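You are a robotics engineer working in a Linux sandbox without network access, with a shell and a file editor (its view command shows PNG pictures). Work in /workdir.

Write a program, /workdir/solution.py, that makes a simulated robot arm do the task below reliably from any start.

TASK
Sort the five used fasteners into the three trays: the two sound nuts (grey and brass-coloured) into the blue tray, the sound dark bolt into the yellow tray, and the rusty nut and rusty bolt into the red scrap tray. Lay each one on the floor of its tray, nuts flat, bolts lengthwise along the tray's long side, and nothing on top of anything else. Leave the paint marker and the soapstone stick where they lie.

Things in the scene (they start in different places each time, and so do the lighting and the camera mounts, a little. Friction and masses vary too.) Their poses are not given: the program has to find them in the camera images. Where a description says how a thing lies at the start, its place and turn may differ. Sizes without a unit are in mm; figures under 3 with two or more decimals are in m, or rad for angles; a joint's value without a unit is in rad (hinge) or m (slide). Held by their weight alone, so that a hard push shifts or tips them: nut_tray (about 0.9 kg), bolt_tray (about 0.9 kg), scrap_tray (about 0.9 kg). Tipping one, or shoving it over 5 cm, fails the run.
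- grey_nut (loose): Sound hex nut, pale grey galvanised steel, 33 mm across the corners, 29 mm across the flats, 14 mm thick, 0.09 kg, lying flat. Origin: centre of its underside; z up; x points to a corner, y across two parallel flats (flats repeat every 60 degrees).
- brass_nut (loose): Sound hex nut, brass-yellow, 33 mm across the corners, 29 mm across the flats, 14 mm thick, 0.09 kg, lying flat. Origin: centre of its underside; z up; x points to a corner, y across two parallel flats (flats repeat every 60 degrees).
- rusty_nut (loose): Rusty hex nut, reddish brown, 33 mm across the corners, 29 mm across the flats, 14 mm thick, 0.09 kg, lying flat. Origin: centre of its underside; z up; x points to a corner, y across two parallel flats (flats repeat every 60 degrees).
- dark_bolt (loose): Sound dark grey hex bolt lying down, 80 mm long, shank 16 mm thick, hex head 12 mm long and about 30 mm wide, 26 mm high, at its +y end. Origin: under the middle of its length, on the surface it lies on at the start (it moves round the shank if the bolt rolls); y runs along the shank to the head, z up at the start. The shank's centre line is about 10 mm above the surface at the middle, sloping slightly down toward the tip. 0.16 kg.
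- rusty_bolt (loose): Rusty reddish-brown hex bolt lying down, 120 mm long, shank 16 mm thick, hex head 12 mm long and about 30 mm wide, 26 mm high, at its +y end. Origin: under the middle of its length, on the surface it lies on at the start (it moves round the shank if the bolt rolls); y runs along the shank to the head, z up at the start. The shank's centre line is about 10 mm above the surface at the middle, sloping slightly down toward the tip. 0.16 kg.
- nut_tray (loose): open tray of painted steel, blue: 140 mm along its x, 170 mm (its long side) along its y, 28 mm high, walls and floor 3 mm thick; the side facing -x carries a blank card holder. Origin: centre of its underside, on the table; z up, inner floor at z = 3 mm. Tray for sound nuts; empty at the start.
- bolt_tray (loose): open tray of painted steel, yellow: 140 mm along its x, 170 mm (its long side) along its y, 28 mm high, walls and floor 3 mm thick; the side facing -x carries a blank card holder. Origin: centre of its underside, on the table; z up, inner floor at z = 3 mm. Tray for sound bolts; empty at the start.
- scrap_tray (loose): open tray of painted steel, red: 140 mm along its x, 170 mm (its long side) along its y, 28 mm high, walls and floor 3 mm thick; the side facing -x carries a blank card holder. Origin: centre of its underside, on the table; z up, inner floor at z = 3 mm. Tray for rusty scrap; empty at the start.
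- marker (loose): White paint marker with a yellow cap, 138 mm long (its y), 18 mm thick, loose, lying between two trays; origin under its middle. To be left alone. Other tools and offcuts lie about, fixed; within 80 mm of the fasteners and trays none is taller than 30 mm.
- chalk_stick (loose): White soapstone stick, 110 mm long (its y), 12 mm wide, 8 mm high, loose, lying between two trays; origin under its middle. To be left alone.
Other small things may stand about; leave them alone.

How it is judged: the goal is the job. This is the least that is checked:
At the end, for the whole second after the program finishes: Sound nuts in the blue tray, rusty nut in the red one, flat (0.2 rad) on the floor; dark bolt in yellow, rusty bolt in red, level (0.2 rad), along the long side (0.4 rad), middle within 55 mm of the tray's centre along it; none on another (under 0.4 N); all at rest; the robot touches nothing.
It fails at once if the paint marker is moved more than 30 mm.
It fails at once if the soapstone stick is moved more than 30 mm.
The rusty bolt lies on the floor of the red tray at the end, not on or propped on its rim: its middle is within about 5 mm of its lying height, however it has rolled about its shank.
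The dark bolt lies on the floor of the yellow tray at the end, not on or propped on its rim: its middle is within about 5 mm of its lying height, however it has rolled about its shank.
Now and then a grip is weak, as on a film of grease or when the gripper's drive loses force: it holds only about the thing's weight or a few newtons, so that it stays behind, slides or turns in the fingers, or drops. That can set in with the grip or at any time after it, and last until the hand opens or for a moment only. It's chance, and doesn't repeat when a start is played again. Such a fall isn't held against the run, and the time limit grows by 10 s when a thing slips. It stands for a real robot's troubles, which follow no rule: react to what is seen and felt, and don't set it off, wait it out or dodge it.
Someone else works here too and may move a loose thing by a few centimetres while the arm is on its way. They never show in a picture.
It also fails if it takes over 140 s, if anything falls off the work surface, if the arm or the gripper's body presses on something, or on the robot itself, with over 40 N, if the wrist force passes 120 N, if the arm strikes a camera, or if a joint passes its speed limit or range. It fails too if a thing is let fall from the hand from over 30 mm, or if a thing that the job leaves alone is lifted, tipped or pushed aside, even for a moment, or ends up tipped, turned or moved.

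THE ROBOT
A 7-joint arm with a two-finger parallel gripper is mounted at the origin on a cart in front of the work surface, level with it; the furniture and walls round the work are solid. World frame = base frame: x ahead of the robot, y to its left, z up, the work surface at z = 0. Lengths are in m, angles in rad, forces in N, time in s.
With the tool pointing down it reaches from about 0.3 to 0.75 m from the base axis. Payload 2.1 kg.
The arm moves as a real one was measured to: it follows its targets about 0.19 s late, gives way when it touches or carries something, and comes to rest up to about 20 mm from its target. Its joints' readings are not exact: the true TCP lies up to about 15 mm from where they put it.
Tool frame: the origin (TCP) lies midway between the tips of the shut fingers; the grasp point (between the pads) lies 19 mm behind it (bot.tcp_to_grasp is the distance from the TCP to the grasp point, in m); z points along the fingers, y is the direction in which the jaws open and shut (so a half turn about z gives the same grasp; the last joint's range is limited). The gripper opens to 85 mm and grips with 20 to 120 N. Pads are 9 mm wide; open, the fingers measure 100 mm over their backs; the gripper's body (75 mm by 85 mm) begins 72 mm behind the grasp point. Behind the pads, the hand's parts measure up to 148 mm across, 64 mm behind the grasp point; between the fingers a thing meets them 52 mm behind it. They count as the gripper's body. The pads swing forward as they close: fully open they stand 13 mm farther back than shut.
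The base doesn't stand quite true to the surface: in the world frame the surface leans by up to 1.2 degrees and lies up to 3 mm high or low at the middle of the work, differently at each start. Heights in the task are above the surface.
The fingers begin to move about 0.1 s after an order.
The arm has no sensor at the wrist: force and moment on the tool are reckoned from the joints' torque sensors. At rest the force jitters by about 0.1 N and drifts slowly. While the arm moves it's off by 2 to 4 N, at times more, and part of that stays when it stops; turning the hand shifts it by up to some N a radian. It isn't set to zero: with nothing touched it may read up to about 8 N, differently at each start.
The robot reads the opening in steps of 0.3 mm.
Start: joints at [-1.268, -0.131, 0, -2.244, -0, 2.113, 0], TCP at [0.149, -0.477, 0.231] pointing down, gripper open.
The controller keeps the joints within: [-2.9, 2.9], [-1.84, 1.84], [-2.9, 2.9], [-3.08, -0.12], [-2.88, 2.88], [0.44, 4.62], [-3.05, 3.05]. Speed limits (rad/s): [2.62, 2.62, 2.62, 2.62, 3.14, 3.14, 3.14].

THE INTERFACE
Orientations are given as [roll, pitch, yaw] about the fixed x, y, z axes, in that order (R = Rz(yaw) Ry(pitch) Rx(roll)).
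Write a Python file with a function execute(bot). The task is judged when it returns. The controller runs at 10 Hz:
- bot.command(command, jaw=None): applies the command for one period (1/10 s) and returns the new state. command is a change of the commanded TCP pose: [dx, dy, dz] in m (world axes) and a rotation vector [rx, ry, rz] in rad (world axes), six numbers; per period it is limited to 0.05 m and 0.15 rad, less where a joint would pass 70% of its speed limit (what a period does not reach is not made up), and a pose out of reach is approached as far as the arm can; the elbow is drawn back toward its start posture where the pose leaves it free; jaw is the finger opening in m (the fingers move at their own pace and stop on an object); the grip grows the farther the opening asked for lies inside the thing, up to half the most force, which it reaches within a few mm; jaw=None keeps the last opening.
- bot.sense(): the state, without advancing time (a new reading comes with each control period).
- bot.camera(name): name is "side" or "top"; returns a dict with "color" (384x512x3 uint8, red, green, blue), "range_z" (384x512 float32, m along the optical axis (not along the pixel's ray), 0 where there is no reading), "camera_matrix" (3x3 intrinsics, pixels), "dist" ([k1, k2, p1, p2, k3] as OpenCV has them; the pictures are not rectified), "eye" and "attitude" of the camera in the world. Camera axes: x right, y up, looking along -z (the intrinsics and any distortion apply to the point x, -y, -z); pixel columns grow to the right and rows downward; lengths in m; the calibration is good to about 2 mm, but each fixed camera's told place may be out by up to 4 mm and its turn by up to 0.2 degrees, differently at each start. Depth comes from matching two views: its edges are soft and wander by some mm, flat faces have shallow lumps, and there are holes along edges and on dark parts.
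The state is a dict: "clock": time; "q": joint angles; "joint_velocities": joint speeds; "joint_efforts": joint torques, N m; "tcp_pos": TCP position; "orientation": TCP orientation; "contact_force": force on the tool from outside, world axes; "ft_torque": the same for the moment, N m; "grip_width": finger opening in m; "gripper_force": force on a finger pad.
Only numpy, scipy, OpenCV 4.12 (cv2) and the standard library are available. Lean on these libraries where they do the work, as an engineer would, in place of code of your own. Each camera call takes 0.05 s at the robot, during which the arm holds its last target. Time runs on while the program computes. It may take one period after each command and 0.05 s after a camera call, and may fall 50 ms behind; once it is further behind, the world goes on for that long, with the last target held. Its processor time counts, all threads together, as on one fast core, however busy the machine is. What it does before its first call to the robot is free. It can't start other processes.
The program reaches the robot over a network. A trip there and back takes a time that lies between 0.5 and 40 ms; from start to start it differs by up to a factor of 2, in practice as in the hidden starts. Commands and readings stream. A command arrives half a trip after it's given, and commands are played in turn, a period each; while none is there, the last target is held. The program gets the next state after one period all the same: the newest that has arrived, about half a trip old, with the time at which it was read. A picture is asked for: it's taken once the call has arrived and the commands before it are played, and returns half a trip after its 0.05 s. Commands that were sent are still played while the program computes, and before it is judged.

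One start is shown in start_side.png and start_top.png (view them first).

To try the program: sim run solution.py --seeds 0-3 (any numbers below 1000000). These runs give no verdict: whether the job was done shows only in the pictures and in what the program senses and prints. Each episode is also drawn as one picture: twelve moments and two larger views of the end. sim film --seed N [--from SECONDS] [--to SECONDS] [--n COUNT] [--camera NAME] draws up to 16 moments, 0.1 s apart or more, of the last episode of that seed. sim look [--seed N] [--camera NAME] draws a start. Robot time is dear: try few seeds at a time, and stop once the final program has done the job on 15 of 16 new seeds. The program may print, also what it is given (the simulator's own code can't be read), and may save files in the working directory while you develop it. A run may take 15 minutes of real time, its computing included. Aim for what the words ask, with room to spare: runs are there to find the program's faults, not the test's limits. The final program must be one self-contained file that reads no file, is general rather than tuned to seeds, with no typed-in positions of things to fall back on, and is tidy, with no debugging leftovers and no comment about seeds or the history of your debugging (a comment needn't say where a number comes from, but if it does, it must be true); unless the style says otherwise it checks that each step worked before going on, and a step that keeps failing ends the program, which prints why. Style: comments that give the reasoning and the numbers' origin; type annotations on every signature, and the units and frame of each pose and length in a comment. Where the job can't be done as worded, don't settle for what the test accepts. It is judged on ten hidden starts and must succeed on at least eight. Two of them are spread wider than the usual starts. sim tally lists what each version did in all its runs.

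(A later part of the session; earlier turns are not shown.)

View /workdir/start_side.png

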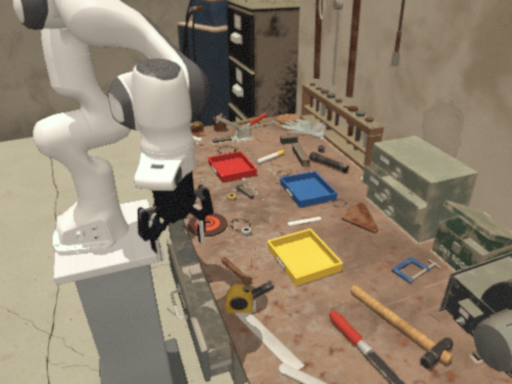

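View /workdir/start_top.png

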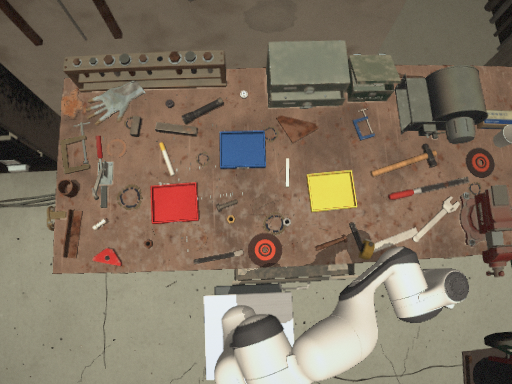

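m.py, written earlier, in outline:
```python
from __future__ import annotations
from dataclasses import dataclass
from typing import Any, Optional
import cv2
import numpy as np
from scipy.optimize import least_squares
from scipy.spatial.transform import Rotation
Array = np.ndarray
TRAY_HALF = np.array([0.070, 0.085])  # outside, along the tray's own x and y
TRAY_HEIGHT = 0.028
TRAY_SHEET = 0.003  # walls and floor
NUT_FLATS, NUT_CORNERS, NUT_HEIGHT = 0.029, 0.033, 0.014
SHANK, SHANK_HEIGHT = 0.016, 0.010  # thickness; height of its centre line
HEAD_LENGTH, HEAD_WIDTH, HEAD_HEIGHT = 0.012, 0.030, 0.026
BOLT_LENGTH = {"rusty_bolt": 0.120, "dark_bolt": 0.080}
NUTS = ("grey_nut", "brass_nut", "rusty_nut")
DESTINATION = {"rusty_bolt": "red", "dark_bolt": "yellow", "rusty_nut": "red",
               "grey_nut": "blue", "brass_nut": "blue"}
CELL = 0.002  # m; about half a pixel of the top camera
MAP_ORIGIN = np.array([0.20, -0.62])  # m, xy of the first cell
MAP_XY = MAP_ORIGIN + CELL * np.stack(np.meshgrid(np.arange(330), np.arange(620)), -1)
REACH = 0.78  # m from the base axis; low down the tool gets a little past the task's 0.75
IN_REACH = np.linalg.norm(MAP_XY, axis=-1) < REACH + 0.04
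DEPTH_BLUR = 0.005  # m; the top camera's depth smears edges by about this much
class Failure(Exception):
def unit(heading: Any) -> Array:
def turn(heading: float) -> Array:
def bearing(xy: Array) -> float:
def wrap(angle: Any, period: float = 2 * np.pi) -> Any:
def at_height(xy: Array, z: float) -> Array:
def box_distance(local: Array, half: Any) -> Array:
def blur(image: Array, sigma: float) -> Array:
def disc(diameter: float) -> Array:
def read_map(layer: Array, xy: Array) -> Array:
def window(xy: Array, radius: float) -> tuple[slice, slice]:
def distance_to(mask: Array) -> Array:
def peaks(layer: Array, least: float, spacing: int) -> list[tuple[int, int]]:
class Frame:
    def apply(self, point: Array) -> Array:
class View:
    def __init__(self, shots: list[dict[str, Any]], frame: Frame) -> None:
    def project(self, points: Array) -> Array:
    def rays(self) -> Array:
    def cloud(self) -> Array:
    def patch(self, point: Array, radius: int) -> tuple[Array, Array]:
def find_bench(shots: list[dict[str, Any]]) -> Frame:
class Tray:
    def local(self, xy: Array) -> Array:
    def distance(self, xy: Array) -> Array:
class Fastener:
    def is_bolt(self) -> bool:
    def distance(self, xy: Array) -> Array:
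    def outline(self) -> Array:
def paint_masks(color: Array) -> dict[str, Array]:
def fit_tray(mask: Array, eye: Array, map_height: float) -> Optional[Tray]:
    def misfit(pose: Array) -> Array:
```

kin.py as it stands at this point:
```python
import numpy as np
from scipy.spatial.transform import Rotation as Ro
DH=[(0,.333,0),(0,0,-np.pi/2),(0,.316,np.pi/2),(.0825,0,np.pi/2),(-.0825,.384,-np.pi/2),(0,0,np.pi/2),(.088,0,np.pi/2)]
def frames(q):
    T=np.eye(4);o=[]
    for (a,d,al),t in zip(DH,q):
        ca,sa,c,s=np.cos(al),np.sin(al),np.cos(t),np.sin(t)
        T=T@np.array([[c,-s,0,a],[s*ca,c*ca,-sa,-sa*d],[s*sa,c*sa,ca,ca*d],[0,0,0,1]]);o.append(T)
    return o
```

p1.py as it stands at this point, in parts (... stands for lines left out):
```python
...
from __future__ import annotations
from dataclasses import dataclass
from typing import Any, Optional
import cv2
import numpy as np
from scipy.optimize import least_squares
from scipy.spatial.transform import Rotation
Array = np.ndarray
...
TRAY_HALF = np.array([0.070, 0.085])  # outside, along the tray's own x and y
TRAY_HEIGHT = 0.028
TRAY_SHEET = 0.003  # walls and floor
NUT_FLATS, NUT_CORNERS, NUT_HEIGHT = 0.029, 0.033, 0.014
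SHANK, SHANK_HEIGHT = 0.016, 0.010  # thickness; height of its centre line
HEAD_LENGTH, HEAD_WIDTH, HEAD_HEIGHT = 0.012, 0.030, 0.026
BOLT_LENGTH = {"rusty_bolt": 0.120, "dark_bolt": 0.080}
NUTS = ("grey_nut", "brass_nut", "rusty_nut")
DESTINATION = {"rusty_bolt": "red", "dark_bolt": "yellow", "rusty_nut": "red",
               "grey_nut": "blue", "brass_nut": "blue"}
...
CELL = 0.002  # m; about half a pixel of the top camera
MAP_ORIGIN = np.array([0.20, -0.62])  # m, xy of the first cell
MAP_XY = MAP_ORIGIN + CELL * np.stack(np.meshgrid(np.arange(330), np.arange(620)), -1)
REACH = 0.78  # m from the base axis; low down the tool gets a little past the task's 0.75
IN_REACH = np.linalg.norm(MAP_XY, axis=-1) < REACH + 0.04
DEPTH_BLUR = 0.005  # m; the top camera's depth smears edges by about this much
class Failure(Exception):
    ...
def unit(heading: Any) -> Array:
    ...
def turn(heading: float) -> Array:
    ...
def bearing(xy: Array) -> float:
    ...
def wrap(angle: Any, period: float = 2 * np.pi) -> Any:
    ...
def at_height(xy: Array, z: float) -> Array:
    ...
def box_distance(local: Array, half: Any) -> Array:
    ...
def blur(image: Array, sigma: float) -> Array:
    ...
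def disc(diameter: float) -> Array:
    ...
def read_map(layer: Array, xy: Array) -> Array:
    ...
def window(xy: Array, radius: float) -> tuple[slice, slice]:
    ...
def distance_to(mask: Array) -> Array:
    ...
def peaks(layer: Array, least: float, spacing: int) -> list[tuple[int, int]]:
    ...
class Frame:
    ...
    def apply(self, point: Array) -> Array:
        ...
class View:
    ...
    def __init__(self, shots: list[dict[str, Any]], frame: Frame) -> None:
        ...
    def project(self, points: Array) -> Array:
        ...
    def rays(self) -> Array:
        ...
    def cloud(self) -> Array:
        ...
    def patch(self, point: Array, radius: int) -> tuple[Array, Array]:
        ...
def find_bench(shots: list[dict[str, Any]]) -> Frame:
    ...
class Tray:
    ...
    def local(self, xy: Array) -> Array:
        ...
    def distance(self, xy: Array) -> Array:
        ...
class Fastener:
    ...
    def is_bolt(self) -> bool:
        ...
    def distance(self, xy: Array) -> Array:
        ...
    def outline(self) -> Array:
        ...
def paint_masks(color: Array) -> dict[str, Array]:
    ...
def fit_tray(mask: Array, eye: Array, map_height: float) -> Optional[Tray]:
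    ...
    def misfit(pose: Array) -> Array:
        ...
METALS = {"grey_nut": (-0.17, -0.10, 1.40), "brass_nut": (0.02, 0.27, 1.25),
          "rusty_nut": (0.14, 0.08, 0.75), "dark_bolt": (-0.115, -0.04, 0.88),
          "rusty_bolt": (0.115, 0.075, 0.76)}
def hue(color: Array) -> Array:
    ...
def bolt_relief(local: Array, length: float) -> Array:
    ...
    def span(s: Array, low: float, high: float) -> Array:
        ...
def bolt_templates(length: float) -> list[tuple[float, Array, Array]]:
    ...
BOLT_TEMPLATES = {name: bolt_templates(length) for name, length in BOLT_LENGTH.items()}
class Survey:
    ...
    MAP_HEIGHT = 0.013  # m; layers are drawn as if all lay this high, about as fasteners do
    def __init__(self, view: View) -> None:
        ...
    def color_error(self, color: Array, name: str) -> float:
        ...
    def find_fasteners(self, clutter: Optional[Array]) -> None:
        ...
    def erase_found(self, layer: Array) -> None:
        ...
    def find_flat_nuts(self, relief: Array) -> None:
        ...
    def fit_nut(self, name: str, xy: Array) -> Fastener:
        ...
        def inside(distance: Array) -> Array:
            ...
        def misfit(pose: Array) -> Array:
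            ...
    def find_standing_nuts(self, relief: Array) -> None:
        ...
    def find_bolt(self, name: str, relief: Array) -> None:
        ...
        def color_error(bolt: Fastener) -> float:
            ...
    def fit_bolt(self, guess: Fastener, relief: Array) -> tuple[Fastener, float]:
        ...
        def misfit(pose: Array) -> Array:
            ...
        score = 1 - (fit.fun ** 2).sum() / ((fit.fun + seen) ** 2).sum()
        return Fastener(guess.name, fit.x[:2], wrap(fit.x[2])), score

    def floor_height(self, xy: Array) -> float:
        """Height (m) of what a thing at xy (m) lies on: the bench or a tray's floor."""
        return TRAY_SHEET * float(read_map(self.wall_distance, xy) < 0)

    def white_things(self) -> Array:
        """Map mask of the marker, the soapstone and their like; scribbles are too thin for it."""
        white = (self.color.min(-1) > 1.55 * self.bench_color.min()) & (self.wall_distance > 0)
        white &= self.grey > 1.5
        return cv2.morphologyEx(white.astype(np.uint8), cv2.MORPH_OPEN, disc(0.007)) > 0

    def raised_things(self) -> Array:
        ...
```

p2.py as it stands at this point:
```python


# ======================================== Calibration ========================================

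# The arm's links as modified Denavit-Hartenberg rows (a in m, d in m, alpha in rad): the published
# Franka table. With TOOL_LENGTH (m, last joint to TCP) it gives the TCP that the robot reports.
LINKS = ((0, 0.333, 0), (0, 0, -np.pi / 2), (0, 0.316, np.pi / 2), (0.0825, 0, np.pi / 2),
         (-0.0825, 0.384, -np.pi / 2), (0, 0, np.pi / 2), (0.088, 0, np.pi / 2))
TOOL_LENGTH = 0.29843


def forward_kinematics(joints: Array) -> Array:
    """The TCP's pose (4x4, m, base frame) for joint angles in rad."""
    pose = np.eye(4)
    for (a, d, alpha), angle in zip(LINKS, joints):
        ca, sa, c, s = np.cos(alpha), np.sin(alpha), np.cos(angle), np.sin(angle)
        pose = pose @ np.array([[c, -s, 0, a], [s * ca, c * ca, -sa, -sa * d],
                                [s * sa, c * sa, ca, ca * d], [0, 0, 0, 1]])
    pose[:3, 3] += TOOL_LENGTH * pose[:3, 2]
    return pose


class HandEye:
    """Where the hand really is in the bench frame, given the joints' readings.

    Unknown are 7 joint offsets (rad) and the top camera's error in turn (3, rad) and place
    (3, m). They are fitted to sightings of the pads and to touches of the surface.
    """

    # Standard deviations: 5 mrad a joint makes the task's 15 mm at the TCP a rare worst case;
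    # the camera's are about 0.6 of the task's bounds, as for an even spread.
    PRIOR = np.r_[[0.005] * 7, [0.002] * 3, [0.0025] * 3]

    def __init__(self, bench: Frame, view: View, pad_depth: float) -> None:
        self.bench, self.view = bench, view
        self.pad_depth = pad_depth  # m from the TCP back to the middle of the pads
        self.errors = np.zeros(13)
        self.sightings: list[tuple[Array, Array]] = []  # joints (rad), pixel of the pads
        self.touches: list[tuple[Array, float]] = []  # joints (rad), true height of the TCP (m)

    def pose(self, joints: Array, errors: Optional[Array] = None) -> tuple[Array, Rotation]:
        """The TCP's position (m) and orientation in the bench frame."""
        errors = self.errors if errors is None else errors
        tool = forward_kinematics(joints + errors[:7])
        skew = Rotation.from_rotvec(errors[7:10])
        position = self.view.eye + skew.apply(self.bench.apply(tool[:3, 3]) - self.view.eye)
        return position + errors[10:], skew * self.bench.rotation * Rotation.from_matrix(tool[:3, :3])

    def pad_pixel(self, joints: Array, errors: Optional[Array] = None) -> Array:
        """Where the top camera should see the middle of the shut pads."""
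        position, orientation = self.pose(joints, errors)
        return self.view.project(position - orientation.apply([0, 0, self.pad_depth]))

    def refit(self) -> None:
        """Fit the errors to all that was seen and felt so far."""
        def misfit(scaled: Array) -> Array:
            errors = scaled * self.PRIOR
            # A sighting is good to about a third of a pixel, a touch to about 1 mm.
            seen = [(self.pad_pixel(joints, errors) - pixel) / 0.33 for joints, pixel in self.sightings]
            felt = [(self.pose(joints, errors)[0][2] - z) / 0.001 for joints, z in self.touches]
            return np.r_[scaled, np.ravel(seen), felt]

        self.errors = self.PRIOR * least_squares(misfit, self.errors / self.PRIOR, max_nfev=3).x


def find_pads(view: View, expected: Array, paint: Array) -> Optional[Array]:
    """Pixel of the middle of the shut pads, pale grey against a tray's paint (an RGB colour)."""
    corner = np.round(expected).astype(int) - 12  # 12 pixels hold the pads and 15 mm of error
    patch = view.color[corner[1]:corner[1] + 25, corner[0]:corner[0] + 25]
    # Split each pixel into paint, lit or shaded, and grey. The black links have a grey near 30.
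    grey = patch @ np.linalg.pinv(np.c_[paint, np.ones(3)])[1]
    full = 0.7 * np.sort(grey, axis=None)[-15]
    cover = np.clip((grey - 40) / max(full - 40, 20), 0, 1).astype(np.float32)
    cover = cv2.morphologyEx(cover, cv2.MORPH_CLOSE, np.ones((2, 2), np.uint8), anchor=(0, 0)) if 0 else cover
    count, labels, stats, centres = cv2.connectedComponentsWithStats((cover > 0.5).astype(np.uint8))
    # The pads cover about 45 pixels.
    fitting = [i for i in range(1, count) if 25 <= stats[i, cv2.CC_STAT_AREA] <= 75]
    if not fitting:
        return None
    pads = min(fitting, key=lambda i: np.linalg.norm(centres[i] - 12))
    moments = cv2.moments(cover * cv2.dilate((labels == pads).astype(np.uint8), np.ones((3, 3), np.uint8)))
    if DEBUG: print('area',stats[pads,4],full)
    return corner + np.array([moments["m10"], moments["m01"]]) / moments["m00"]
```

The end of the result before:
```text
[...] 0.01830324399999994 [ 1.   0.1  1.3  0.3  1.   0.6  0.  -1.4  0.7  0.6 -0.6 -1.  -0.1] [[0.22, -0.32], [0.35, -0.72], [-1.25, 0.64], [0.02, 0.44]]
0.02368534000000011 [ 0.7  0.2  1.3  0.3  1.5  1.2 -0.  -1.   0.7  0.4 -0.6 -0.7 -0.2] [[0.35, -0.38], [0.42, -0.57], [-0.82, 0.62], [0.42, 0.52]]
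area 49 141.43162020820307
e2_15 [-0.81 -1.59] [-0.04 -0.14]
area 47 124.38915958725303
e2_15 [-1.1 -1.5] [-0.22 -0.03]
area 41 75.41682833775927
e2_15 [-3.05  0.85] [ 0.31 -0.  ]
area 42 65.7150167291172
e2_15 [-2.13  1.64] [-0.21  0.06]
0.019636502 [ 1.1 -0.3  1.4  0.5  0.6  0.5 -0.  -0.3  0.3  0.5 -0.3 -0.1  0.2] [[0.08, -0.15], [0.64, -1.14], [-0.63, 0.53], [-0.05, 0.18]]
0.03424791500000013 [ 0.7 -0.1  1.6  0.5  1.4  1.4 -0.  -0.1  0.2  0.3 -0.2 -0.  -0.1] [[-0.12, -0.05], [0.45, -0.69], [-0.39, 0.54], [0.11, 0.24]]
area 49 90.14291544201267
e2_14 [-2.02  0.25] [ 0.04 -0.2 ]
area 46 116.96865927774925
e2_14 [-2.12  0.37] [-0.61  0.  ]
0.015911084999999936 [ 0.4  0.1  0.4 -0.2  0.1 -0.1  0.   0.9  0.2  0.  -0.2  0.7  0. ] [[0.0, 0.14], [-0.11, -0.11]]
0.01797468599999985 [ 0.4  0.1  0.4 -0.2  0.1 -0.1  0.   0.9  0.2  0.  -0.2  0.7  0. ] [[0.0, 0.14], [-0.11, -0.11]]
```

```bash
cd /workdir; cat > cap.py <<'E'
import m as M,pickle,time
from m import *
from scipy.ndimage import map_coordinates
from kin import frames
np.set_printoptions(linewidth=200,suppress=True)
def cap_edges(v,H,q):
    p,R=H.pose(q);c=p-R.apply([0,0,.37]);A=np.arange(48)*np.pi/24;r=np.arange(.022,.046,.0005)
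    P=c+R.apply(at_height((r[None,:,None]*unit(A)[:,None]).reshape(-1,2),0.));px=v.project(P)
    g=map_coordinates(v.color.mean(-1),px.T[::-1],order=3).reshape(48,-1);d=np.gradient(g,axis=1);k=d.argmax(1)
    ok=d.max(1)>5
    return px.reshape(48,-1,2)[np.arange(48),k][ok]
D={}
for d in('e2_13','e2_15'):
    S=[pickle.load(open(f'data/{d}/s{i}.pkl','rb')) for i in range(12)]
    F=find_bench(S[0]['top']);v0=View(S[0]['top'],F);sv=Survey(v0);H=HandEye(F,v0,.0187);tips=[];caps=[]
    for x in S[1:]:
        v=View(x['top'],F);q=(3*x['s0']['q']+x['s']['q'])/4
        if x['tag']!='cap':
            t=sv.trays[x['tag'][4:]];tips.append((q,find_pads(v,H.pad_pixel(q),np.median(sv.color[window(t.xy,.04)],(0,1)))))
        else:
            e=cap_edges(v,H,q);el=cv2.fitEllipse(e.astype('f'))
            for it in range(2):
                l=(e-el[0])@turn(np.radians(el[2]))/np.array(el[1])*2;rr=np.linalg.norm(l,axis=1);el=cv2.fitEllipse(e[abs(rr-1)<np.quantile(abs(rr-1),.85)].astype('f'))
            u,w=np.round(el[0]).astype(int);caps.append((q,np.array(el[0]),v.cloud()[w-4:w+5,u-4:u+5,2].mean(),el[1]))
    D[d]=(H,tips,caps)
def res(x,verbose=False,mode=0):
    o=[];g=x[:8]
    for j,(H,tips,caps) in enumerate(D.values()):
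        e=x[8+13*j:21+13*j];o.append(e);e=e*H.PRIOR;T=[];C=[]
        for q,p in tips:
            P,R=H.pose(q,e);T.append(p-H.view.project(P+R.apply(np.array([0,0,-.0187])+g[:3]*[0,1e-3,1e-3]*mode)))
        for q,p,z,_ in caps:
            P,R=H.pose(np.r_[q[:6],0],e);c=P+R.apply(np.array([0,0,-.37])+g[3:6]*1e-3);C.append(np.r_[p-H.view.project(c),(z-c[2]-g[6]*1e-3)*1e3])
        if verbose:print(x[8+13*j:21+13*j].round(1),'\n',np.round(T,2).tolist(),'\n',np.round(C,2).tolist())
        o+=[np.ravel(T)/.3,(np.array(C)/[.3,.3,2]).ravel()]
    return np.concatenate(o+[g/10])
for mode in(0,1):
    f=least_squares(res,np.zeros(34),kwargs={'mode':mode});print(mode,f.cost,f.x[:8].round(1));res(f.x,True,mode)
E
python3 cap.py
```

```text
0 34.502822935727984 [ 0.   0.   0.   2.4  1.5  4.7 12.3 -0. ]
[ 0.3  0.6  1.7 -0.4  2.4  2.7 -0.  -1.4  0.7  0.1  0.2 -0.  -0.6] 
 [[0.4, -0.16], [0.23, -0.26], [-0.35, 0.45], [0.22, 0.26]] 
 [[0.02, -0.02, 0.42], [0.14, -0.11, -1.45], [-0.1, 0.0, 1.66], [0.04, -0.25, -1.17], [-0.19, 0.03, 0.74], [-0.1, -0.02, -0.12], [-0.18, 0.12, -0.13]]
[-0.3  0.3  2.  -0.4  2.6  2.7  0.   0.4  0.2 -0.1  1.  -0.1 -0.4] 
 [[0.02, -0.07], [0.2, -0.23], [-0.25, 0.36], [-0.23, 0.36]] 
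 [[0.01, -0.05, 0.9], [0.59, -0.4, -1.55], [-0.15, 0.42, 0.87], [-0.01, -0.13, -0.27], [-0.03, 0.09, 0.01], [-0.26, -0.2, 0.3], [0.07, -0.14, 0.29]]
1 13.850713391099719 [ 0.  -2.9 -6.   0.7  3.3  4.4 11.6  0. ]
[ 0.5  0.7  1.3 -0.3  0.1  0.1 -0.  -0.9  0.1  0.3  0.  -0.2 -0.1] 
 [[0.17, -0.07], [-0.06, -0.02], [-0.09, 0.11], [0.13, -0.05]] 
 [[-0.07, 0.19, 0.19], [0.13, 0.0, -1.78], [-0.14, 0.02, 1.64], [0.11, -0.15, -1.46], [-0.05, 0.02, 0.81], [-0.01, -0.11, 0.17], [-0.07, 0.05, 0.17]]
[ 0.   0.3  1.6 -0.3  0.4  0.1  0.   0.9 -0.3  0.   0.8 -0.3  0. ] 
 [[-0.19, -0.02], [-0.09, 0.06], [-0.02, -0.01], [-0.3, 0.02]] 
 [[-0.08, 0.16, 0.73], [0.59, -0.28, -1.84], [-0.2, 0.44, 0.91], [0.08, -0.04, -0.55], [0.12, 0.09, 0.11], [-0.17, -0.28, 0.68], [0.17, -0.19, 0.67]]
```

```bash
cd /workdir; cat > p3.py <<'E'


# ======================================== Motion ========================================

PERIOD = 0.1  # s, the controller's
OPEN = 0.085  # m, the widest opening


def tip_setback(opening: float) -> float:
    """How far (m) the fingertips stand behind the TCP: 13 mm when open, on an arc to 0 when shut."""
    return 0.013 * (opening / OPEN) ** 2.5


@dataclass(frozen=True)
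class Pose:
    """A pose of the TCP. The hand points down, is turned by `yaw`, and then leaned."""
    position: Array  # m
    yaw: float  # rad, heading of the tool's x; not wrapped, so it also tells the wrist's turn
    lean: tuple[float, float] = (0.0, 0.0)  # rad, a level rotation vector

    def orientation(self) -> Rotation:
        return Rotation.from_rotvec([*self.lean, 0.0]) * Rotation.from_euler("xyz", [np.pi, 0, self.yaw])

    def at(self, z: float) -> Pose:
        """The same pose at height z (m)."""
        return Pose(at_height(self.position[:2], z), self.yaw, self.lean)


def swing(start: Array, end: Array, share: Any, bulge: Array) -> Array:
    """Points (m) along a way that swings round the base; its middle is shifted by `bulge` (m)."""
    share = np.asarray(share)[..., None]
    radius = (1 - share) * np.linalg.norm(start) + share * np.linalg.norm(end)
    heading = (1 - share) * bearing(start) + share * bearing(end)
    return radius * unit(heading[..., 0]) + 4 * share * (1 - share) * bulge


def wrist_yaw(yaw: float, xy: Array, near: float) -> float:
    """The yaw (rad) or its half turn nearest to `near` that the last joint allows at xy (m)."""
    # The last joint stands at about bearing - yaw; 2.4 rad keeps it well inside its 3.05.
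    straight = bearing(xy) + wrap(yaw - bearing(xy), np.pi)
    options = [y for y in (straight - np.pi, straight, straight + np.pi) if abs(y - bearing(xy)) < 2.4]
    return min(options, key=lambda y: abs(y - near))


class Slipped(Exception):
    """What was held has left the fingers."""


class Arm:
    """Moves the hand to poses in the bench frame, closing the loop on the calibrated readings."""

    def __init__(self, bot: Any, hand_eye: HandEye) -> None:
        self.bot, self.hand_eye = bot, hand_eye
        self.state = bot.sense()
        position, orientation = hand_eye.pose(self.state["q"])
        self.goal = Pose(position, orientation.as_euler("xyz")[2])
        # The last four targets sent (m, base frame), oldest first.
        self.sent = [(self.state["tcp_pos"], Rotation.from_euler("xyz", self.state["orientation"]))] * 4
        # How far the arm stays short of its target through friction and load (m, rad; base frame).
        self.shortfall = np.zeros(6)
        self.jaw: Optional[float] = None  # m, the opening asked for
        self.held_width: Optional[float] = None  # m, set while something is held

    @property
    def position(self) -> Array:
        """The TCP as it is now, m."""
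        return self.hand_eye.pose(self.state["q"])[0]

    @property
    def width(self) -> float:
        """The opening as it is now, m."""
        return self.state["grip_width"]

    def step(self, goal: Pose, learn: Any = 0.0) -> None:
        """Aim at `goal` for one period. `learn` is the share of the shortfall taken in, per axis."""
        position, orientation = self.hand_eye.pose(self.state["q"])
        to_base = Rotation.from_euler("xyz", self.state["orientation"]) * orientation.inv()
        target = (self.state["tcp_pos"] + to_base.apply(goal.position - position) + self.shortfall[:3],
                  Rotation.from_rotvec(self.shortfall[3:]) * to_base * goal.orientation())
        last = self.sent[-1]
        change = np.r_[target[0] - last[0], (target[1] * last[1].inv()).as_rotvec()]
        self.state = self.bot.command(change, self.jaw)
        self.sent, self.goal = self.sent[1:] + [target], goal
        # A reading answers to the target of about 2.3 periods before (measured on slow ramps).
        reached = Rotation.from_euler("xyz", self.state["orientation"])
        short = sum(weight * np.r_[p - self.state["tcp_pos"], (r * reached.inv()).as_rotvec()]
                    for weight, (p, r) in zip((0.3, 0.7), self.sent))
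        self.shortfall += learn * (short - self.shortfall)
        if self.held_width is not None and self.width < self.held_width - 0.007:
            self.held_width = None
            raise Slipped

    def wait(self, periods: int, learn: Any = 0.0) -> None:
        """Hold the goal."""
        for _ in range(periods):
            self.step(self.goal, learn)

    def move(self, goal: Pose, speed: float = 0.5, bulge: Array = np.zeros(2)) -> None:
        """Go to `goal` through free space, at up to `speed` (m/s), easing in and out."""
        start = self.goal
        a, b = start.position[:2], goal.position[:2]
        way = swing(a, b, np.linspace(0, 1, 12), bulge)
        length = np.hypot(np.linalg.norm(np.diff(way, axis=0), axis=1).sum(),
                          goal.position[2] - start.position[2])
        sweep, twist = bearing(b) - bearing(a), goal.yaw - start.yaw
        lean = np.subtract(goal.lean, start.lean)
        # Peak rates under the controller's (0.5 m/s, 1.5 rad/s, 70% of the joints' limits), because
        # it drops what it clips. Near full stretch the elbow limits the speed outward.
        outward = abs(np.linalg.norm(b) - np.linalg.norm(a))
        seconds = np.pi / 2 * max(length / (0.92 * speed), outward / 0.35, abs(sweep) / 1.4,
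                                  np.linalg.norm([*lean, twist]) / 1.35,
                                  (abs(twist - sweep) + 1.6 * np.linalg.norm(lean)) / 1.9)
        periods = int(seconds / PERIOD) + 2
        force = self.state["contact_force"]
        for share in (1 - np.cos(np.pi * np.arange(1, periods + 1) / periods)) / 2:
            z = (1 - share) * start.position[2] + share * goal.position[2]
            self.step(Pose(at_height(swing(a, b, share, bulge), z), start.yaw + share * twist,
                           tuple(start.lean + share * lean)))
            # Turning the hand shifts the reading by up to about 12 N; 25 N is a collision.
            if np.linalg.norm(self.state["contact_force"] - force) > 25:
                self.step(Pose(self.position + [0, 0, 0.01], self.goal.yaw, self.goal.lean))
                raise Failure(f"the hand ran into something at {self.position.round(3)}")

    def settle(self, tolerance: float, periods: int = 12) -> None:
        """Wait until the TCP is within `tolerance` (m) of the goal in xy and the hand stands true."""
        self.wait(2)  # the lag; until it has passed, the shortfall is no measure of friction
        for _ in range(periods):
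            self.step(self.goal, 0.5)
            position, orientation = self.hand_eye.pose(self.state["q"])
            skew = (orientation * self.goal.orientation().inv()).magnitude()
            if np.linalg.norm((position - self.goal.position)[:2]) < tolerance and skew < 0.03:
                return

    def feel_down(self, slow_from: float, lowest: float, force: float = 5.0) -> bool:
        """Go straight down until the hand is held up by `force` (N) or the goal is at `lowest` (m).

        Below the height `slow_from` (m) it creeps. Returns whether it was held up.
        """
        learn = np.array([0.4, 0.4, 0.0, 0.3, 0.3, 0.3])  # in z a contact would pass for friction
        readings = [self.state["contact_force"][2]] * 6
        while self.goal.position[2] > lowest:
            z = self.goal.position[2]
            # 0.1 m/s, easing to 0.03 m/s: the lag then adds only a few N to a touch.
            self.step(self.goal.at(z - np.clip(0.4 * (z - slow_from), 0.003, 0.010)), learn)
            readings.append(self.state["contact_force"][2])
            if readings[-1] - np.median(readings[:-2][-10:]) > force:
                return True
        return False

    def set_jaw(self, opening: float) -> None:
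        """Order an opening (m) and wait until the fingers have stopped."""
        self.jaw = opening
        self.wait(2)  # they start 0.1 s late
        for _ in range(12):
            before = self.width
            self.wait(1)
            if abs(self.width - before) < 0.0005:
                return


# ======================================== Planning ========================================

FINGER_HALF = np.array([0.0055, 0.006])  # m, along the tool's x and y: a pad with the link behind it
CENTRE_OF_MASS = 0.008  # m from a bolt's middle toward its head, from the volumes of head and shank


@dataclass
class Grasp:
    """Where the fingers go down."""
    xy: Array  # m, the TCP
    yaw: float  # rad, heading of the tool's x; the jaws move across it
    opening: float  # m
    clearance: float = 0.0  # m, from the fingers to the nearest other thing

    def fingers(self) -> Array:
        """Points (m) on the outlines of both fingers, and of the way they close along."""
        outer = self.opening / 2 + 2 * FINGER_HALF[1]
        local = [(x * FINGER_HALF[0], y * across) for x in (-1, 1) for y in (-1, 1)
                 for across in (outer, outer - FINGER_HALF[1], self.opening / 2)]
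        return self.xy + np.array(local) @ turn(self.yaw).T


class Planner:
    """Chooses grasps, places and ways on one survey."""

    def __init__(self, survey: Survey) -> None:
        self.survey = survey
        self.to_white = distance_to(survey.white_things())  # m, to what must be left alone
        # Those get 4 mm more room than the fixed tools, since a mere brush moves them.
        self.to_things = np.minimum(distance_to(survey.raised_things()), self.to_white - 0.004)
        self.to_edge = distance_to(blur(survey.height, 2) < -0.015)  # m, to the bench's edge

    def clearance(self, xy: Array, ignore: str) -> float:
        """Least distance (m) from points (m) to anything but the named fastener."""
        distances = [read_map(self.to_things, xy)]
        distances += [np.abs(tray.distance(xy) + TRAY_SHEET / 2) - TRAY_SHEET / 2
                      for tray in self.survey.trays.values()]
        distances += [other.distance(xy) for other in self.survey.fasteners.values() if other.name != ignore]
        return float(np.min(distances))

    def complaint(self, name: str) -> Optional[str]:
        """Why the named fastener is not yet as the job wants it, or None if it is."""
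        fastener, tray = self.survey.fasteners.get(name), self.survey.trays[DESTINATION[name]]
        if fastener is None:
            return "is not to be seen"
        if tray.distance(fastener.xy) > 0:
            return "is not in its tray"
        if fastener.standing:
            return "stands on edge"
        outline = fastener.outline()
        if tray.distance(outline).max() > 0 or self.survey.lift(fastener) > 0.010:
            return "is propped up"
        if any(other.distance(outline).min() < 0 for other in self.survey.fasteners.values() if other is not fastener):
            return "lies on or under another"
        # The task allows 0.4 rad and 55 mm; the rest is room for errors of sight.
        if fastener.is_bolt and (abs(wrap(fastener.heading - tray.yaw - np.pi / 2, np.pi)) > 0.27
                                 or abs(tray.local(fastener.xy)[1]) > 0.045):
            return "does not lie along its tray"
        return None

    def grasp(self, fastener: Fastener) -> Grasp:
        """The grasp with room for the fingers that is nearest to the ideal one."""
        options = []  # (grasp, how much clearance in m it is worth to do better than this)
        if fastener.is_bolt:
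            # Held at its centre of mass, a bolt is least likely to turn in the fingers.
            half = BOLT_LENGTH[fastener.name] / 2
            for along in np.arange(-half + 0.012, half - HEAD_LENGTH - 0.009, 0.004):
                for spare in (0.028, 0.020, 0.014):
                    options.append((Grasp(fastener.xy + along * unit(fastener.heading), fastener.heading, SHANK + spare),
                                    0.3 * abs(along - CENTRE_OF_MASS) + 0.4 * (0.028 - spare)))
        else:
            # Across two flats; the pads turn a nut true from 10 degrees off.
            for corner in np.radians([0, 60, 120]):
                for skew in np.radians([0, -10, 10]):
                    for spare in (0.024, 0.018, 0.012):
                        options.append((Grasp(fastener.xy, fastener.heading + corner + skew, NUT_FLATS + spare),
                                        0.02 * abs(skew) + 0.4 * (0.024 - spare)))
        for grasp, _ in options:
            grasp.clearance = self.clearance(grasp.fingers(), fastener.name)
        return max(options, key=lambda o: min(o[0].clearance, 0.010) + 0.02 * min(o[0].clearance, 0.04) - o[1])[0]

    def place(self, fastener: Fastener, grasp: Grasp, tray: Tray) -> Grasp:
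        """Where to let go of a fastener held by `grasp`, so that it lies clear of all else."""
        along = float((grasp.xy - fastener.xy) @ unit(fastener.heading))  # m, the hold's offset
        opening = (SHANK if fastener.is_bolt else NUT_FLATS) + 0.014
        # Things that share a tray keep to their own sides of it (m, tray frame).
        side = -np.sign(tray.xy @ unit(tray.yaw))  # the long side nearer to the robot
        wanted = {"rusty_bolt": (0.026 * side, 0), "rusty_nut": (-0.028 * side, 0), "dark_bolt": (0, 0),
                  "grey_nut": (0, 0.036), "brass_nut": (0, -0.036)}[fastener.name]
        if fastener.is_bolt:
            yaws = [wrist_yaw(tray.yaw + np.pi / 2, tray.xy, grasp.yaw)]
            lengthwise = [0.0]
        else:
            yaws = [wrist_yaw(tray.yaw + quarter, tray.xy, grasp.yaw) for quarter in (0, np.pi / 2)]
            lengthwise = [-0.05, -0.036, 0.0, 0.036, 0.05]
        options = []
        for local in np.array([(x, y) for x in np.arange(-0.039, 0.04, 0.013) for y in lengthwise]):
            for yaw in yaws:
                laid = Fastener(fastener.name, tray.xy + turn(tray.yaw) @ local, fastener.heading + yaw - grasp.yaw)
                place = Grasp(laid.xy + along * unit(laid.heading), yaw, opening)
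                place.clearance = self.clearance(np.vstack([laid.outline(), place.fingers()]), fastener.name)
                stretch = max(np.linalg.norm(place.xy) - (REACH - 0.03), 0)
                options.append((min(place.clearance, 0.017) - 0.05 * np.linalg.norm(local - wanted)
                                - 0.4 * stretch - 0.001 * abs(yaw - grasp.yaw), place))
        return max(options, key=lambda option: option[0])[1]

    def carry_bulge(self, start: Array, end: Array) -> Array:
        """The bend (m) of the way from `start` to `end` (m) on which a drop does the least harm."""
        def cost(bulge: Array) -> float:
            way = swing(start, end, np.linspace(0, 1, 30), bulge)
            steps = np.linalg.norm(np.diff(way, axis=0), axis=1)
            # A bolt reaches 70 mm from the fingers, and may roll a little on landing.
            risk = sum(np.clip(1 - read_map(layer, way[1:]) / 0.09, 0, 1) ** 2
                       for layer in (self.to_white, self.to_edge))
            radius = np.linalg.norm(way[1:], axis=1)
            return float(steps @ (1 + 20 * risk + 50 * ((radius > REACH - 0.02) | (radius < 0.33))))

        shifts = np.arange(-0.16, 0.17, 0.04)
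        return min((np.array([x, y]) for x in shifts for y in shifts), key=cost)


# ======================================== The job ========================================

HOVER = 0.075  # m, TCP height for travel and looking: well over the 30 mm things in the way
TIME_LIMIT = 140.0  # s


class Retry(Exception):
    """This try did not work; survey again."""


class Job:
    """The whole task, from calibration to the last check."""

    def __init__(self, bot: Any) -> None:
        self.bot = bot
        shots = [bot.camera("top") for _ in range(4)]
        self.bench = find_bench(shots)
        self.survey = Survey(View(shots, self.bench))
        self.hand_eye = HandEye(self.bench, self.survey.view, bot.tcp_to_grasp)
        self.arm = Arm(bot, self.hand_eye)
        self.clutter: Optional[Array] = None  # map mask of what is no fastener
        self.side_view: Optional[View] = None  # taken with the survey, to notice changes by

    def look(self, camera: str, count: int) -> View:
        """The mean of `count` pictures; each has about 4 mm of depth noise of its own."""
        return View([self.bot.camera(camera) for _ in range(count)], self.bench)

    def calibrate(self) -> None:
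        """Show the shut pads to the top camera in front of each tray, from right to left."""
        arm, eye = self.arm, self.survey.view.eye
        arm.jaw = 0.0
        trays = sorted(self.survey.trays.values(), key=lambda tray: tray.xy[1])
        for tray in trays:
            floor = at_height(tray.xy, 0.0)
            sight = (eye - floor) / np.linalg.norm(eye - floor)
            # Lean 0.75 rad off the line of sight, so that the wrist does not hide the pads. The
            # lean is sideways, since outward it would take the wrist near its singular pose.
            inward = -1.0 if tray is trays[-1] else 1.0
            across = np.cross(sight, at_height(unit(bearing(tray.xy)), 0.0)) * inward
            fingers = -np.cos(0.75) * sight + np.sin(0.75) * across / np.linalg.norm(across)
            axis = np.cross([0, 0, -1], fingers)
            lean = axis / np.linalg.norm(axis) * np.arccos(-fingers[2])
            # At this yaw the camera sees the two pads side by side.
            arm.move(Pose(floor + 0.1 * sight + 0.015 * fingers, bearing(tray.xy) - np.pi / 2, tuple(lean[:2])))
            arm.wait(6)
            view = self.look("top", 1)
            arm.wait(1)  # the reading that comes now is as old as the picture
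            joints = arm.state["q"]
            paint = np.median(self.survey.color[window(tray.xy, 0.04)], (0, 1))
            pixel = find_pads(view, self.hand_eye.pad_pixel(joints), paint)
            if pixel is not None:
                self.hand_eye.sightings.append((joints, pixel))
        if len(self.hand_eye.sightings) < 2:
            raise Failure("the top camera did not find the fingertips, so the hand cannot be calibrated")
        self.hand_eye.refit()

    def park(self, side: float) -> None:
        """Swing the arm beside its base (+1 left, -1 right), out of both cameras' way."""
        arm = self.arm
        if arm.goal.position[2] < HOVER - 0.001:
            arm.move(arm.goal.at(HOVER), 0.3)
        # On the right it has to go farther, to clear the side camera's view as well.
        heading = 1.3 if side > 0 else -1.5
        yaw = np.clip(arm.goal.yaw, heading - 1.3, heading + 1.3)
        arm.move(Pose(at_height(0.45 * unit(heading), 0.23), yaw))
        arm.wait(1)

    def take_survey(self) -> Planner:
        """Look at the bench with both cameras."""
        self.side_view = self.look("side", 2)
        self.survey = Survey(self.look("top", 4))
        if len(self.survey.trays) < 3:
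            raise Failure(f"of the trays only these are to be seen: {list(self.survey.trays)}")
        self.survey.find_fasteners(self.clutter)
        if self.clutter is None and len(self.survey.fasteners) == len(DESTINATION):
            self.clutter = distance_to(self.survey.raised_things()) < 0.004
        return Planner(self.survey)

    def has_changed(self, xy: Array, radius: float) -> bool:
        """Whether the side camera shows that something within `radius` of xy (m) has been moved."""
        before, now = self.side_view, self.look("side", 2)
        old, new = before.cloud(), now.cloud()
        # Leave out the arm and what it holds, with their soft edges. Holes count as high too.
        high = (np.maximum(old[..., 2], new[..., 2]) > 0.042).astype(np.uint8)
        usable = cv2.dilate(high, np.ones((7, 7), np.uint8)) == 0
        change = blur((now.depth - before.depth) * usable, 1.5)
        near = np.linalg.norm(old[..., :2] - xy, axis=-1) < radius
        if DEBUG: print('   change',np.abs(change[near]).max().round(4),(np.abs(change[near]) > 0.009).sum(),(usable&near).sum()/near.sum())
        # A nut stands about 20 mm out of the depth; the smoothed noise stays under 6 mm.
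        return int((np.abs(change[near]) > 0.009).sum()) >= 4

    def pick(self, fastener: Fastener, grasp: Grasp) -> None:
        """Take hold of a fastener."""
        arm = self.arm
        arm.jaw = grasp.opening
        hover = Pose(at_height(grasp.xy, HOVER), grasp.yaw)
        arm.move(hover.at(HOVER + 0.01))
        arm.goal = hover
        arm.settle(0.004)
        if self.has_changed(fastener.xy, 0.045 + BOLT_LENGTH.get(fastener.name, 0.04) / 4):
            raise Retry("it was moved while the arm was on its way")
        # Feel for the surface: that tells that the fingers are beside the thing and not on it.
        floor = self.survey.floor_height(grasp.xy) - tip_setback(grasp.opening)  # m, TCP at the touch
        touched = arm.feel_down(floor + 0.012, floor - 0.03)
        height = arm.position[2]
        if DEBUG: print('   touch',touched,round((height-floor)*1e3,1),'xy',((arm.position[:2]-grasp.xy)*1e3).round(1))
        if not touched or height > floor + 0.008:
            raise Retry("the fingers did not come down on the surface")
        if height < floor + 0.005 or not self.hand_eye.touches:
            self.hand_eye.touches.append((arm.state["q"], floor))
        # Back off by what the pads swing forward as they shut, and 1 mm more.
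        arm.goal = arm.goal.at(height + tip_setback(grasp.opening) + 0.001)
        arm.wait(1)
        arm.set_jaw(0.0)
        low, high = (SHANK, SHANK) if fastener.is_bolt else (NUT_FLATS, NUT_CORNERS)
        if DEBUG: print('   grip',round(arm.width*1e3,1),round(arm.state['gripper_force'],1),'z',round((arm.position[2]-height)*1e3,1))
        if not low - 0.003 < arm.width < high + 0.003:
            opening, arm.jaw = arm.width, grasp.opening
            arm.set_jaw(grasp.opening)
            raise Retry(f"the fingers stopped at {1000 * opening:.0f} mm")
        arm.held_width = arm.width

    def put_down(self, place: Grasp, floor: float) -> None:
        """Lower what is held until it rests on the floor at height `floor` (m), and let go."""
        arm = self.arm
        touched = arm.feel_down(floor + 0.012, floor - 0.03)
        height = arm.position[2]
        if DEBUG: print('   laid',touched,round((height-floor)*1e3,1),'xy',((arm.position[:2]-place.xy)*1e3).round(1))
        arm.goal = arm.goal.at(height)
        arm.held_width = None
        if DEBUG: EVENTS.append(('release',arm.state))
        arm.set_jaw(place.opening)

    def transfer(self, fastener: Fastener, planner: Planner) -> None:
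        """Move one fastener to its tray."""
        arm, tray = self.arm, self.survey.trays[DESTINATION[fastener.name]]
        grasp = planner.grasp(fastener)
        grasp.yaw = wrist_yaw(grasp.yaw, grasp.xy, bearing(grasp.xy))
        place = planner.place(fastener, grasp, tray)
        bulge = planner.carry_bulge(grasp.xy, place.xy)
        if DEBUG: print('  ',fastener,grasp,place,bulge);EVENTS.append(('plan',fastener,grasp,place))
        self.pick(fastener, grasp)
        if DEBUG: EVENTS.append(('grip',arm.state))
        arm.move(arm.goal.at(HOVER), 0.2)
        arm.move(Pose(at_height(place.xy, HOVER), place.yaw), 0.35, bulge)
        arm.settle(0.005)
        self.has_changed(tray.xy,0.12)
        self.put_down(place, TRAY_SHEET)

    def run(self) -> None:
        """Do the job; raises Failure if it cannot be done."""
        self.calibrate()
        self.park(+1)
        tries = dict.fromkeys(DESTINATION, 0)
        while True:
            planner = self.take_survey()
            complaints = {name: planner.complaint(name) for name in DESTINATION}
            todo = [name for name in DESTINATION if complaints[name] and name in self.survey.fasteners]
            if DEBUG: print(round(self.arm.state['clock'],1),complaints,{n:round(self.survey.lift(f)*1e3) for n,f in self.survey.fasteners.items()});EVENTS.append(('survey',self.survey.fasteners,self.survey.trays,self.hand_eye.errors.copy()))
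            if not todo:
                return
            name = todo[0]
            tries[name] += 1
            if tries[name] > 3:
                raise Failure(name)
            try:
                self.transfer(self.survey.fasteners[name], planner)
            except Slipped:
                print(f"{name}: slipped from the fingers")
            except Retry as reason:
                print(f"{name}: {reason}")
            self.hand_eye.refit()
            following = self.survey.fasteners[todo[min(1, len(todo) - 1)]]
            self.park(np.sign(bearing(self.arm.goal.position) + bearing(following.xy) + 0.2))

EVENTS=[]
def execute(bot: Any) -> None:
    """Sort the fasteners; print why if that cannot be done."""
    try:
        Job(bot).run()
    except Failure as reason:
        print(f"Stopped: {reason}")
E
python3 - <<'E'
s=open('p1.py').read()
s=s.replace('''    def white_things(''','''    def lift(self, fastener: Fastener) -> float:
        """How much higher (m) the higher end of a fastener shows than if it lay on the floor."""
        floor = self.floor_height(fastener.xy)
        if not fastener.is_bolt:
            top = read_map(self.height, fastener.xy + 0.006 * unit(np.arange(8) * np.pi / 4))
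            return float(top.mean() - floor - NUT_HEIGHT)
        length = BOLT_LENGTH[fastener.name]
        along = np.linspace(-0.45, 0.45, 18) * length
        seen = read_map(self.height, fastener.xy + np.outer(along, unit(fastener.heading)))
        excess = seen - floor - bolt_relief(np.outer(along, [1, 0]), length)
        return float(max(excess[:6].mean(), excess[-6:].mean()))

    def white_things(''')
open('p1.py','w').write(s)
s=open('p2.py').read()
s=s.replace("    cover = cv2.morphologyEx(cover, cv2.MORPH_CLOSE, np.ones((2, 2), np.uint8), anchor=(0, 0)) if 0 else cover\n","").replace("[0.005] * 7","[0.007] * 7")
open('p2.py','w').write(s)
E
cat p1.py p2.py p3.py | sed 's/if DEBUG: print(\(.\)  \(nuts\|bolt?\)/if DEBUG>1: print(\1  \2/' > m.py
cat > dev.py <<'E'
import sys,os,pickle,traceback,time
sys.path.insert(0,'/workdir');sys.dont_write_bytecode=True
import numpy as np
import m
np.set_printoptions(precision=3,suppress=True,linewidth=200)
class Rec:
    def __init__(s,b):s.b=b;s.log=[];s.pics=[];s.tcp_to_grasp=b.tcp_to_grasp
    def sense(s):return s.b.sense()
    def command(s,c,jaw=None):
        r=s.b.command(c,jaw);s.log.append((np.array(c),jaw,r));return r
    def camera(s,n):
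        r=s.b.camera(n);s.pics.append((n,len(s.log),r));return r
def execute(bot):
    m.DEBUG=1;r=Rec(bot);job=None
    try:
        job=m.Job(r);job.run()
    except Exception:print(traceback.format_exc())
    d=f'/workdir/data/r{int(time.time()*100)%10**7}';os.mkdir(d);print(d,(job.hand_eye.errors*1e3).round(1))
    pickle.dump((r.log,m.EVENTS,job.hand_eye.sightings,job.hand_eye.touches),open(d+'/log.pkl','wb'))
    for i in range(0,len(r.pics),30):pickle.dump(r.pics[i:i+30],open(d+f'/p{i//30}.pkl','wb'))
E
df -h /workdir | tail -1; sim run dev.py --seeds 0
```

```text
/dev/vda        252G  2.7G   79G   4% /
seed 0: ran (38.23 s, 1.14 s of it while the program computed)
  peaks (forces smoothed over 0.04 s; joint_speed as a share of its limit): {'wrist_N': 17.73, 'joint_speed': 0.71}
  printed:
    area 53 120.62707631022136
    area 53 109.72204773723045
    area 34 110.6046427745317
    9.9 {'rusty_bolt': 'is not in its tray', 'dark_bolt': 'is not in its tray', 'rusty_nut': 'is not in its tray', 'grey_nut': 'is not in its tray', 'brass_nut': 'is not in its tray'} {'grey_nut': 1, 'rusty_nut': 0, 'brass_nut': -3, 'rusty_bolt': 1, 'dark_bolt': 0}
       Fastener(name='rusty_bolt', xy=array([0.419, 0.132]), heading=np.float64(0.8719629538140445), standing=False) Grasp(xy=array([0.424, 0.138]), yaw=np.float64(0.8719629538140448), opening=0.044, clearance=0.026810536795540036) Grasp(xy=array([0.584, 0.056]), yaw=np.float64(1.5374118110056947), opening=0.03, clearance=0.021999999999999992) [0. 0.]
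       change 0.0076 0 0.9181034482758621
       touch True -4.3 xy [0.6 0.3]
       grip 12.1 57.9 z 4.4
    rusty_bolt: the fingers stopped at 12 mm
    19.1 {'rusty_bolt': 'is not in its tray', 'dark_bolt': 'is not in its tray', 'rusty_nut': 'is not in its tray', 'grey_nut': 'is not in its tray', 'brass_nut': 'is not in its tray'} {'rusty_nut': 0, 'grey_nut': -1, 'brass_nut': -1, 'rusty_bolt': 1, 'dark_bolt': -2}
       Fastener(name='rusty_bolt', xy=array([0.417, 0.133]), heading=np.float64(0.8957130634823312), standing=False) Grasp(xy=array([0.422, 0.14 ]), yaw=np.float64(0.8957130634823312), opening=0.044, clearance=0.02936451010050304) Grasp(xy=array([0.584, 0.056]), yaw=np.float64(1.538838571713063), opening=0.03, clearance=0.022) [0. 0.]
       change 0.0049 0 0.9063400576368876
       touch True -1.1 xy [ 0.6 -0.1]
       grip 12.4 56.3 z 2.8
    rusty_bolt: the fingers stopped at 12 mm
    27.6 {'rusty_bolt': 'is not in its tray', 'dark_bolt': 'is not in its tray', 'rusty_nut': 'is not in its tray', 'grey_nut': 'is not in its tray', 'brass_nut': 'is not in its tray'} {'grey_nut': 1, 'brass_nut': -2, 'rusty_nut': -1, 'rusty_bolt': 0, 'dark_bolt': -1}
       Fastener(name='rusty_bolt', xy=array([0.413, 0.134]), heading=np.float64(1.0166446115540966), standing=False) Grasp(xy=array([0.417, 0.141]), yaw=np.float64(1.0166446115540966), opening=0.044, clearance=0.034446581834497156) Grasp(xy=array([0.584, 0.056]), yaw=np.float64(1.5383057450881399), opening=0.03, clearance=0.022) [0. 0.]
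       change 0.0087 0 0.9701280227596017
       touch True -0.5 xy [ 0.7 -0.1]
       grip 12.1 57.5 z 3.1
    rusty_bolt: the fingers stopped at 12 mm
    36.1 {'rusty_bolt': 'is not in its tray', 'dark_bolt': 'is not in its tray', 'rusty_nut': 'is not in its tray', 'grey_nut': 'is not in its tray', 'brass_nut': 'is not in its tray'} {'rusty_nut': -1, 'grey_nut': 0, 'brass_nut': -2, 'rusty_bolt': 0, 'dark_bolt': -1}
    Traceback (most recent call last):
      File "/workdir/dev.py", line 16, in execute
        job=m.Job(r);job.run()
                     ~~~~~~~^^
      File "/workdir/m.py", line 1062, in run
        raise Failure(name)
    m.Failure: rusty_bolt
    
    /workdir/data/r2411703 [-11.6   5.2   0.  -14.1  19.8 -40.2  -0.   -3.2  -6.   -0.4   5.3  -3.6   7.8]
seed 0 drawn, picture: /workdir/pics/film_18_0.png
1 run
```

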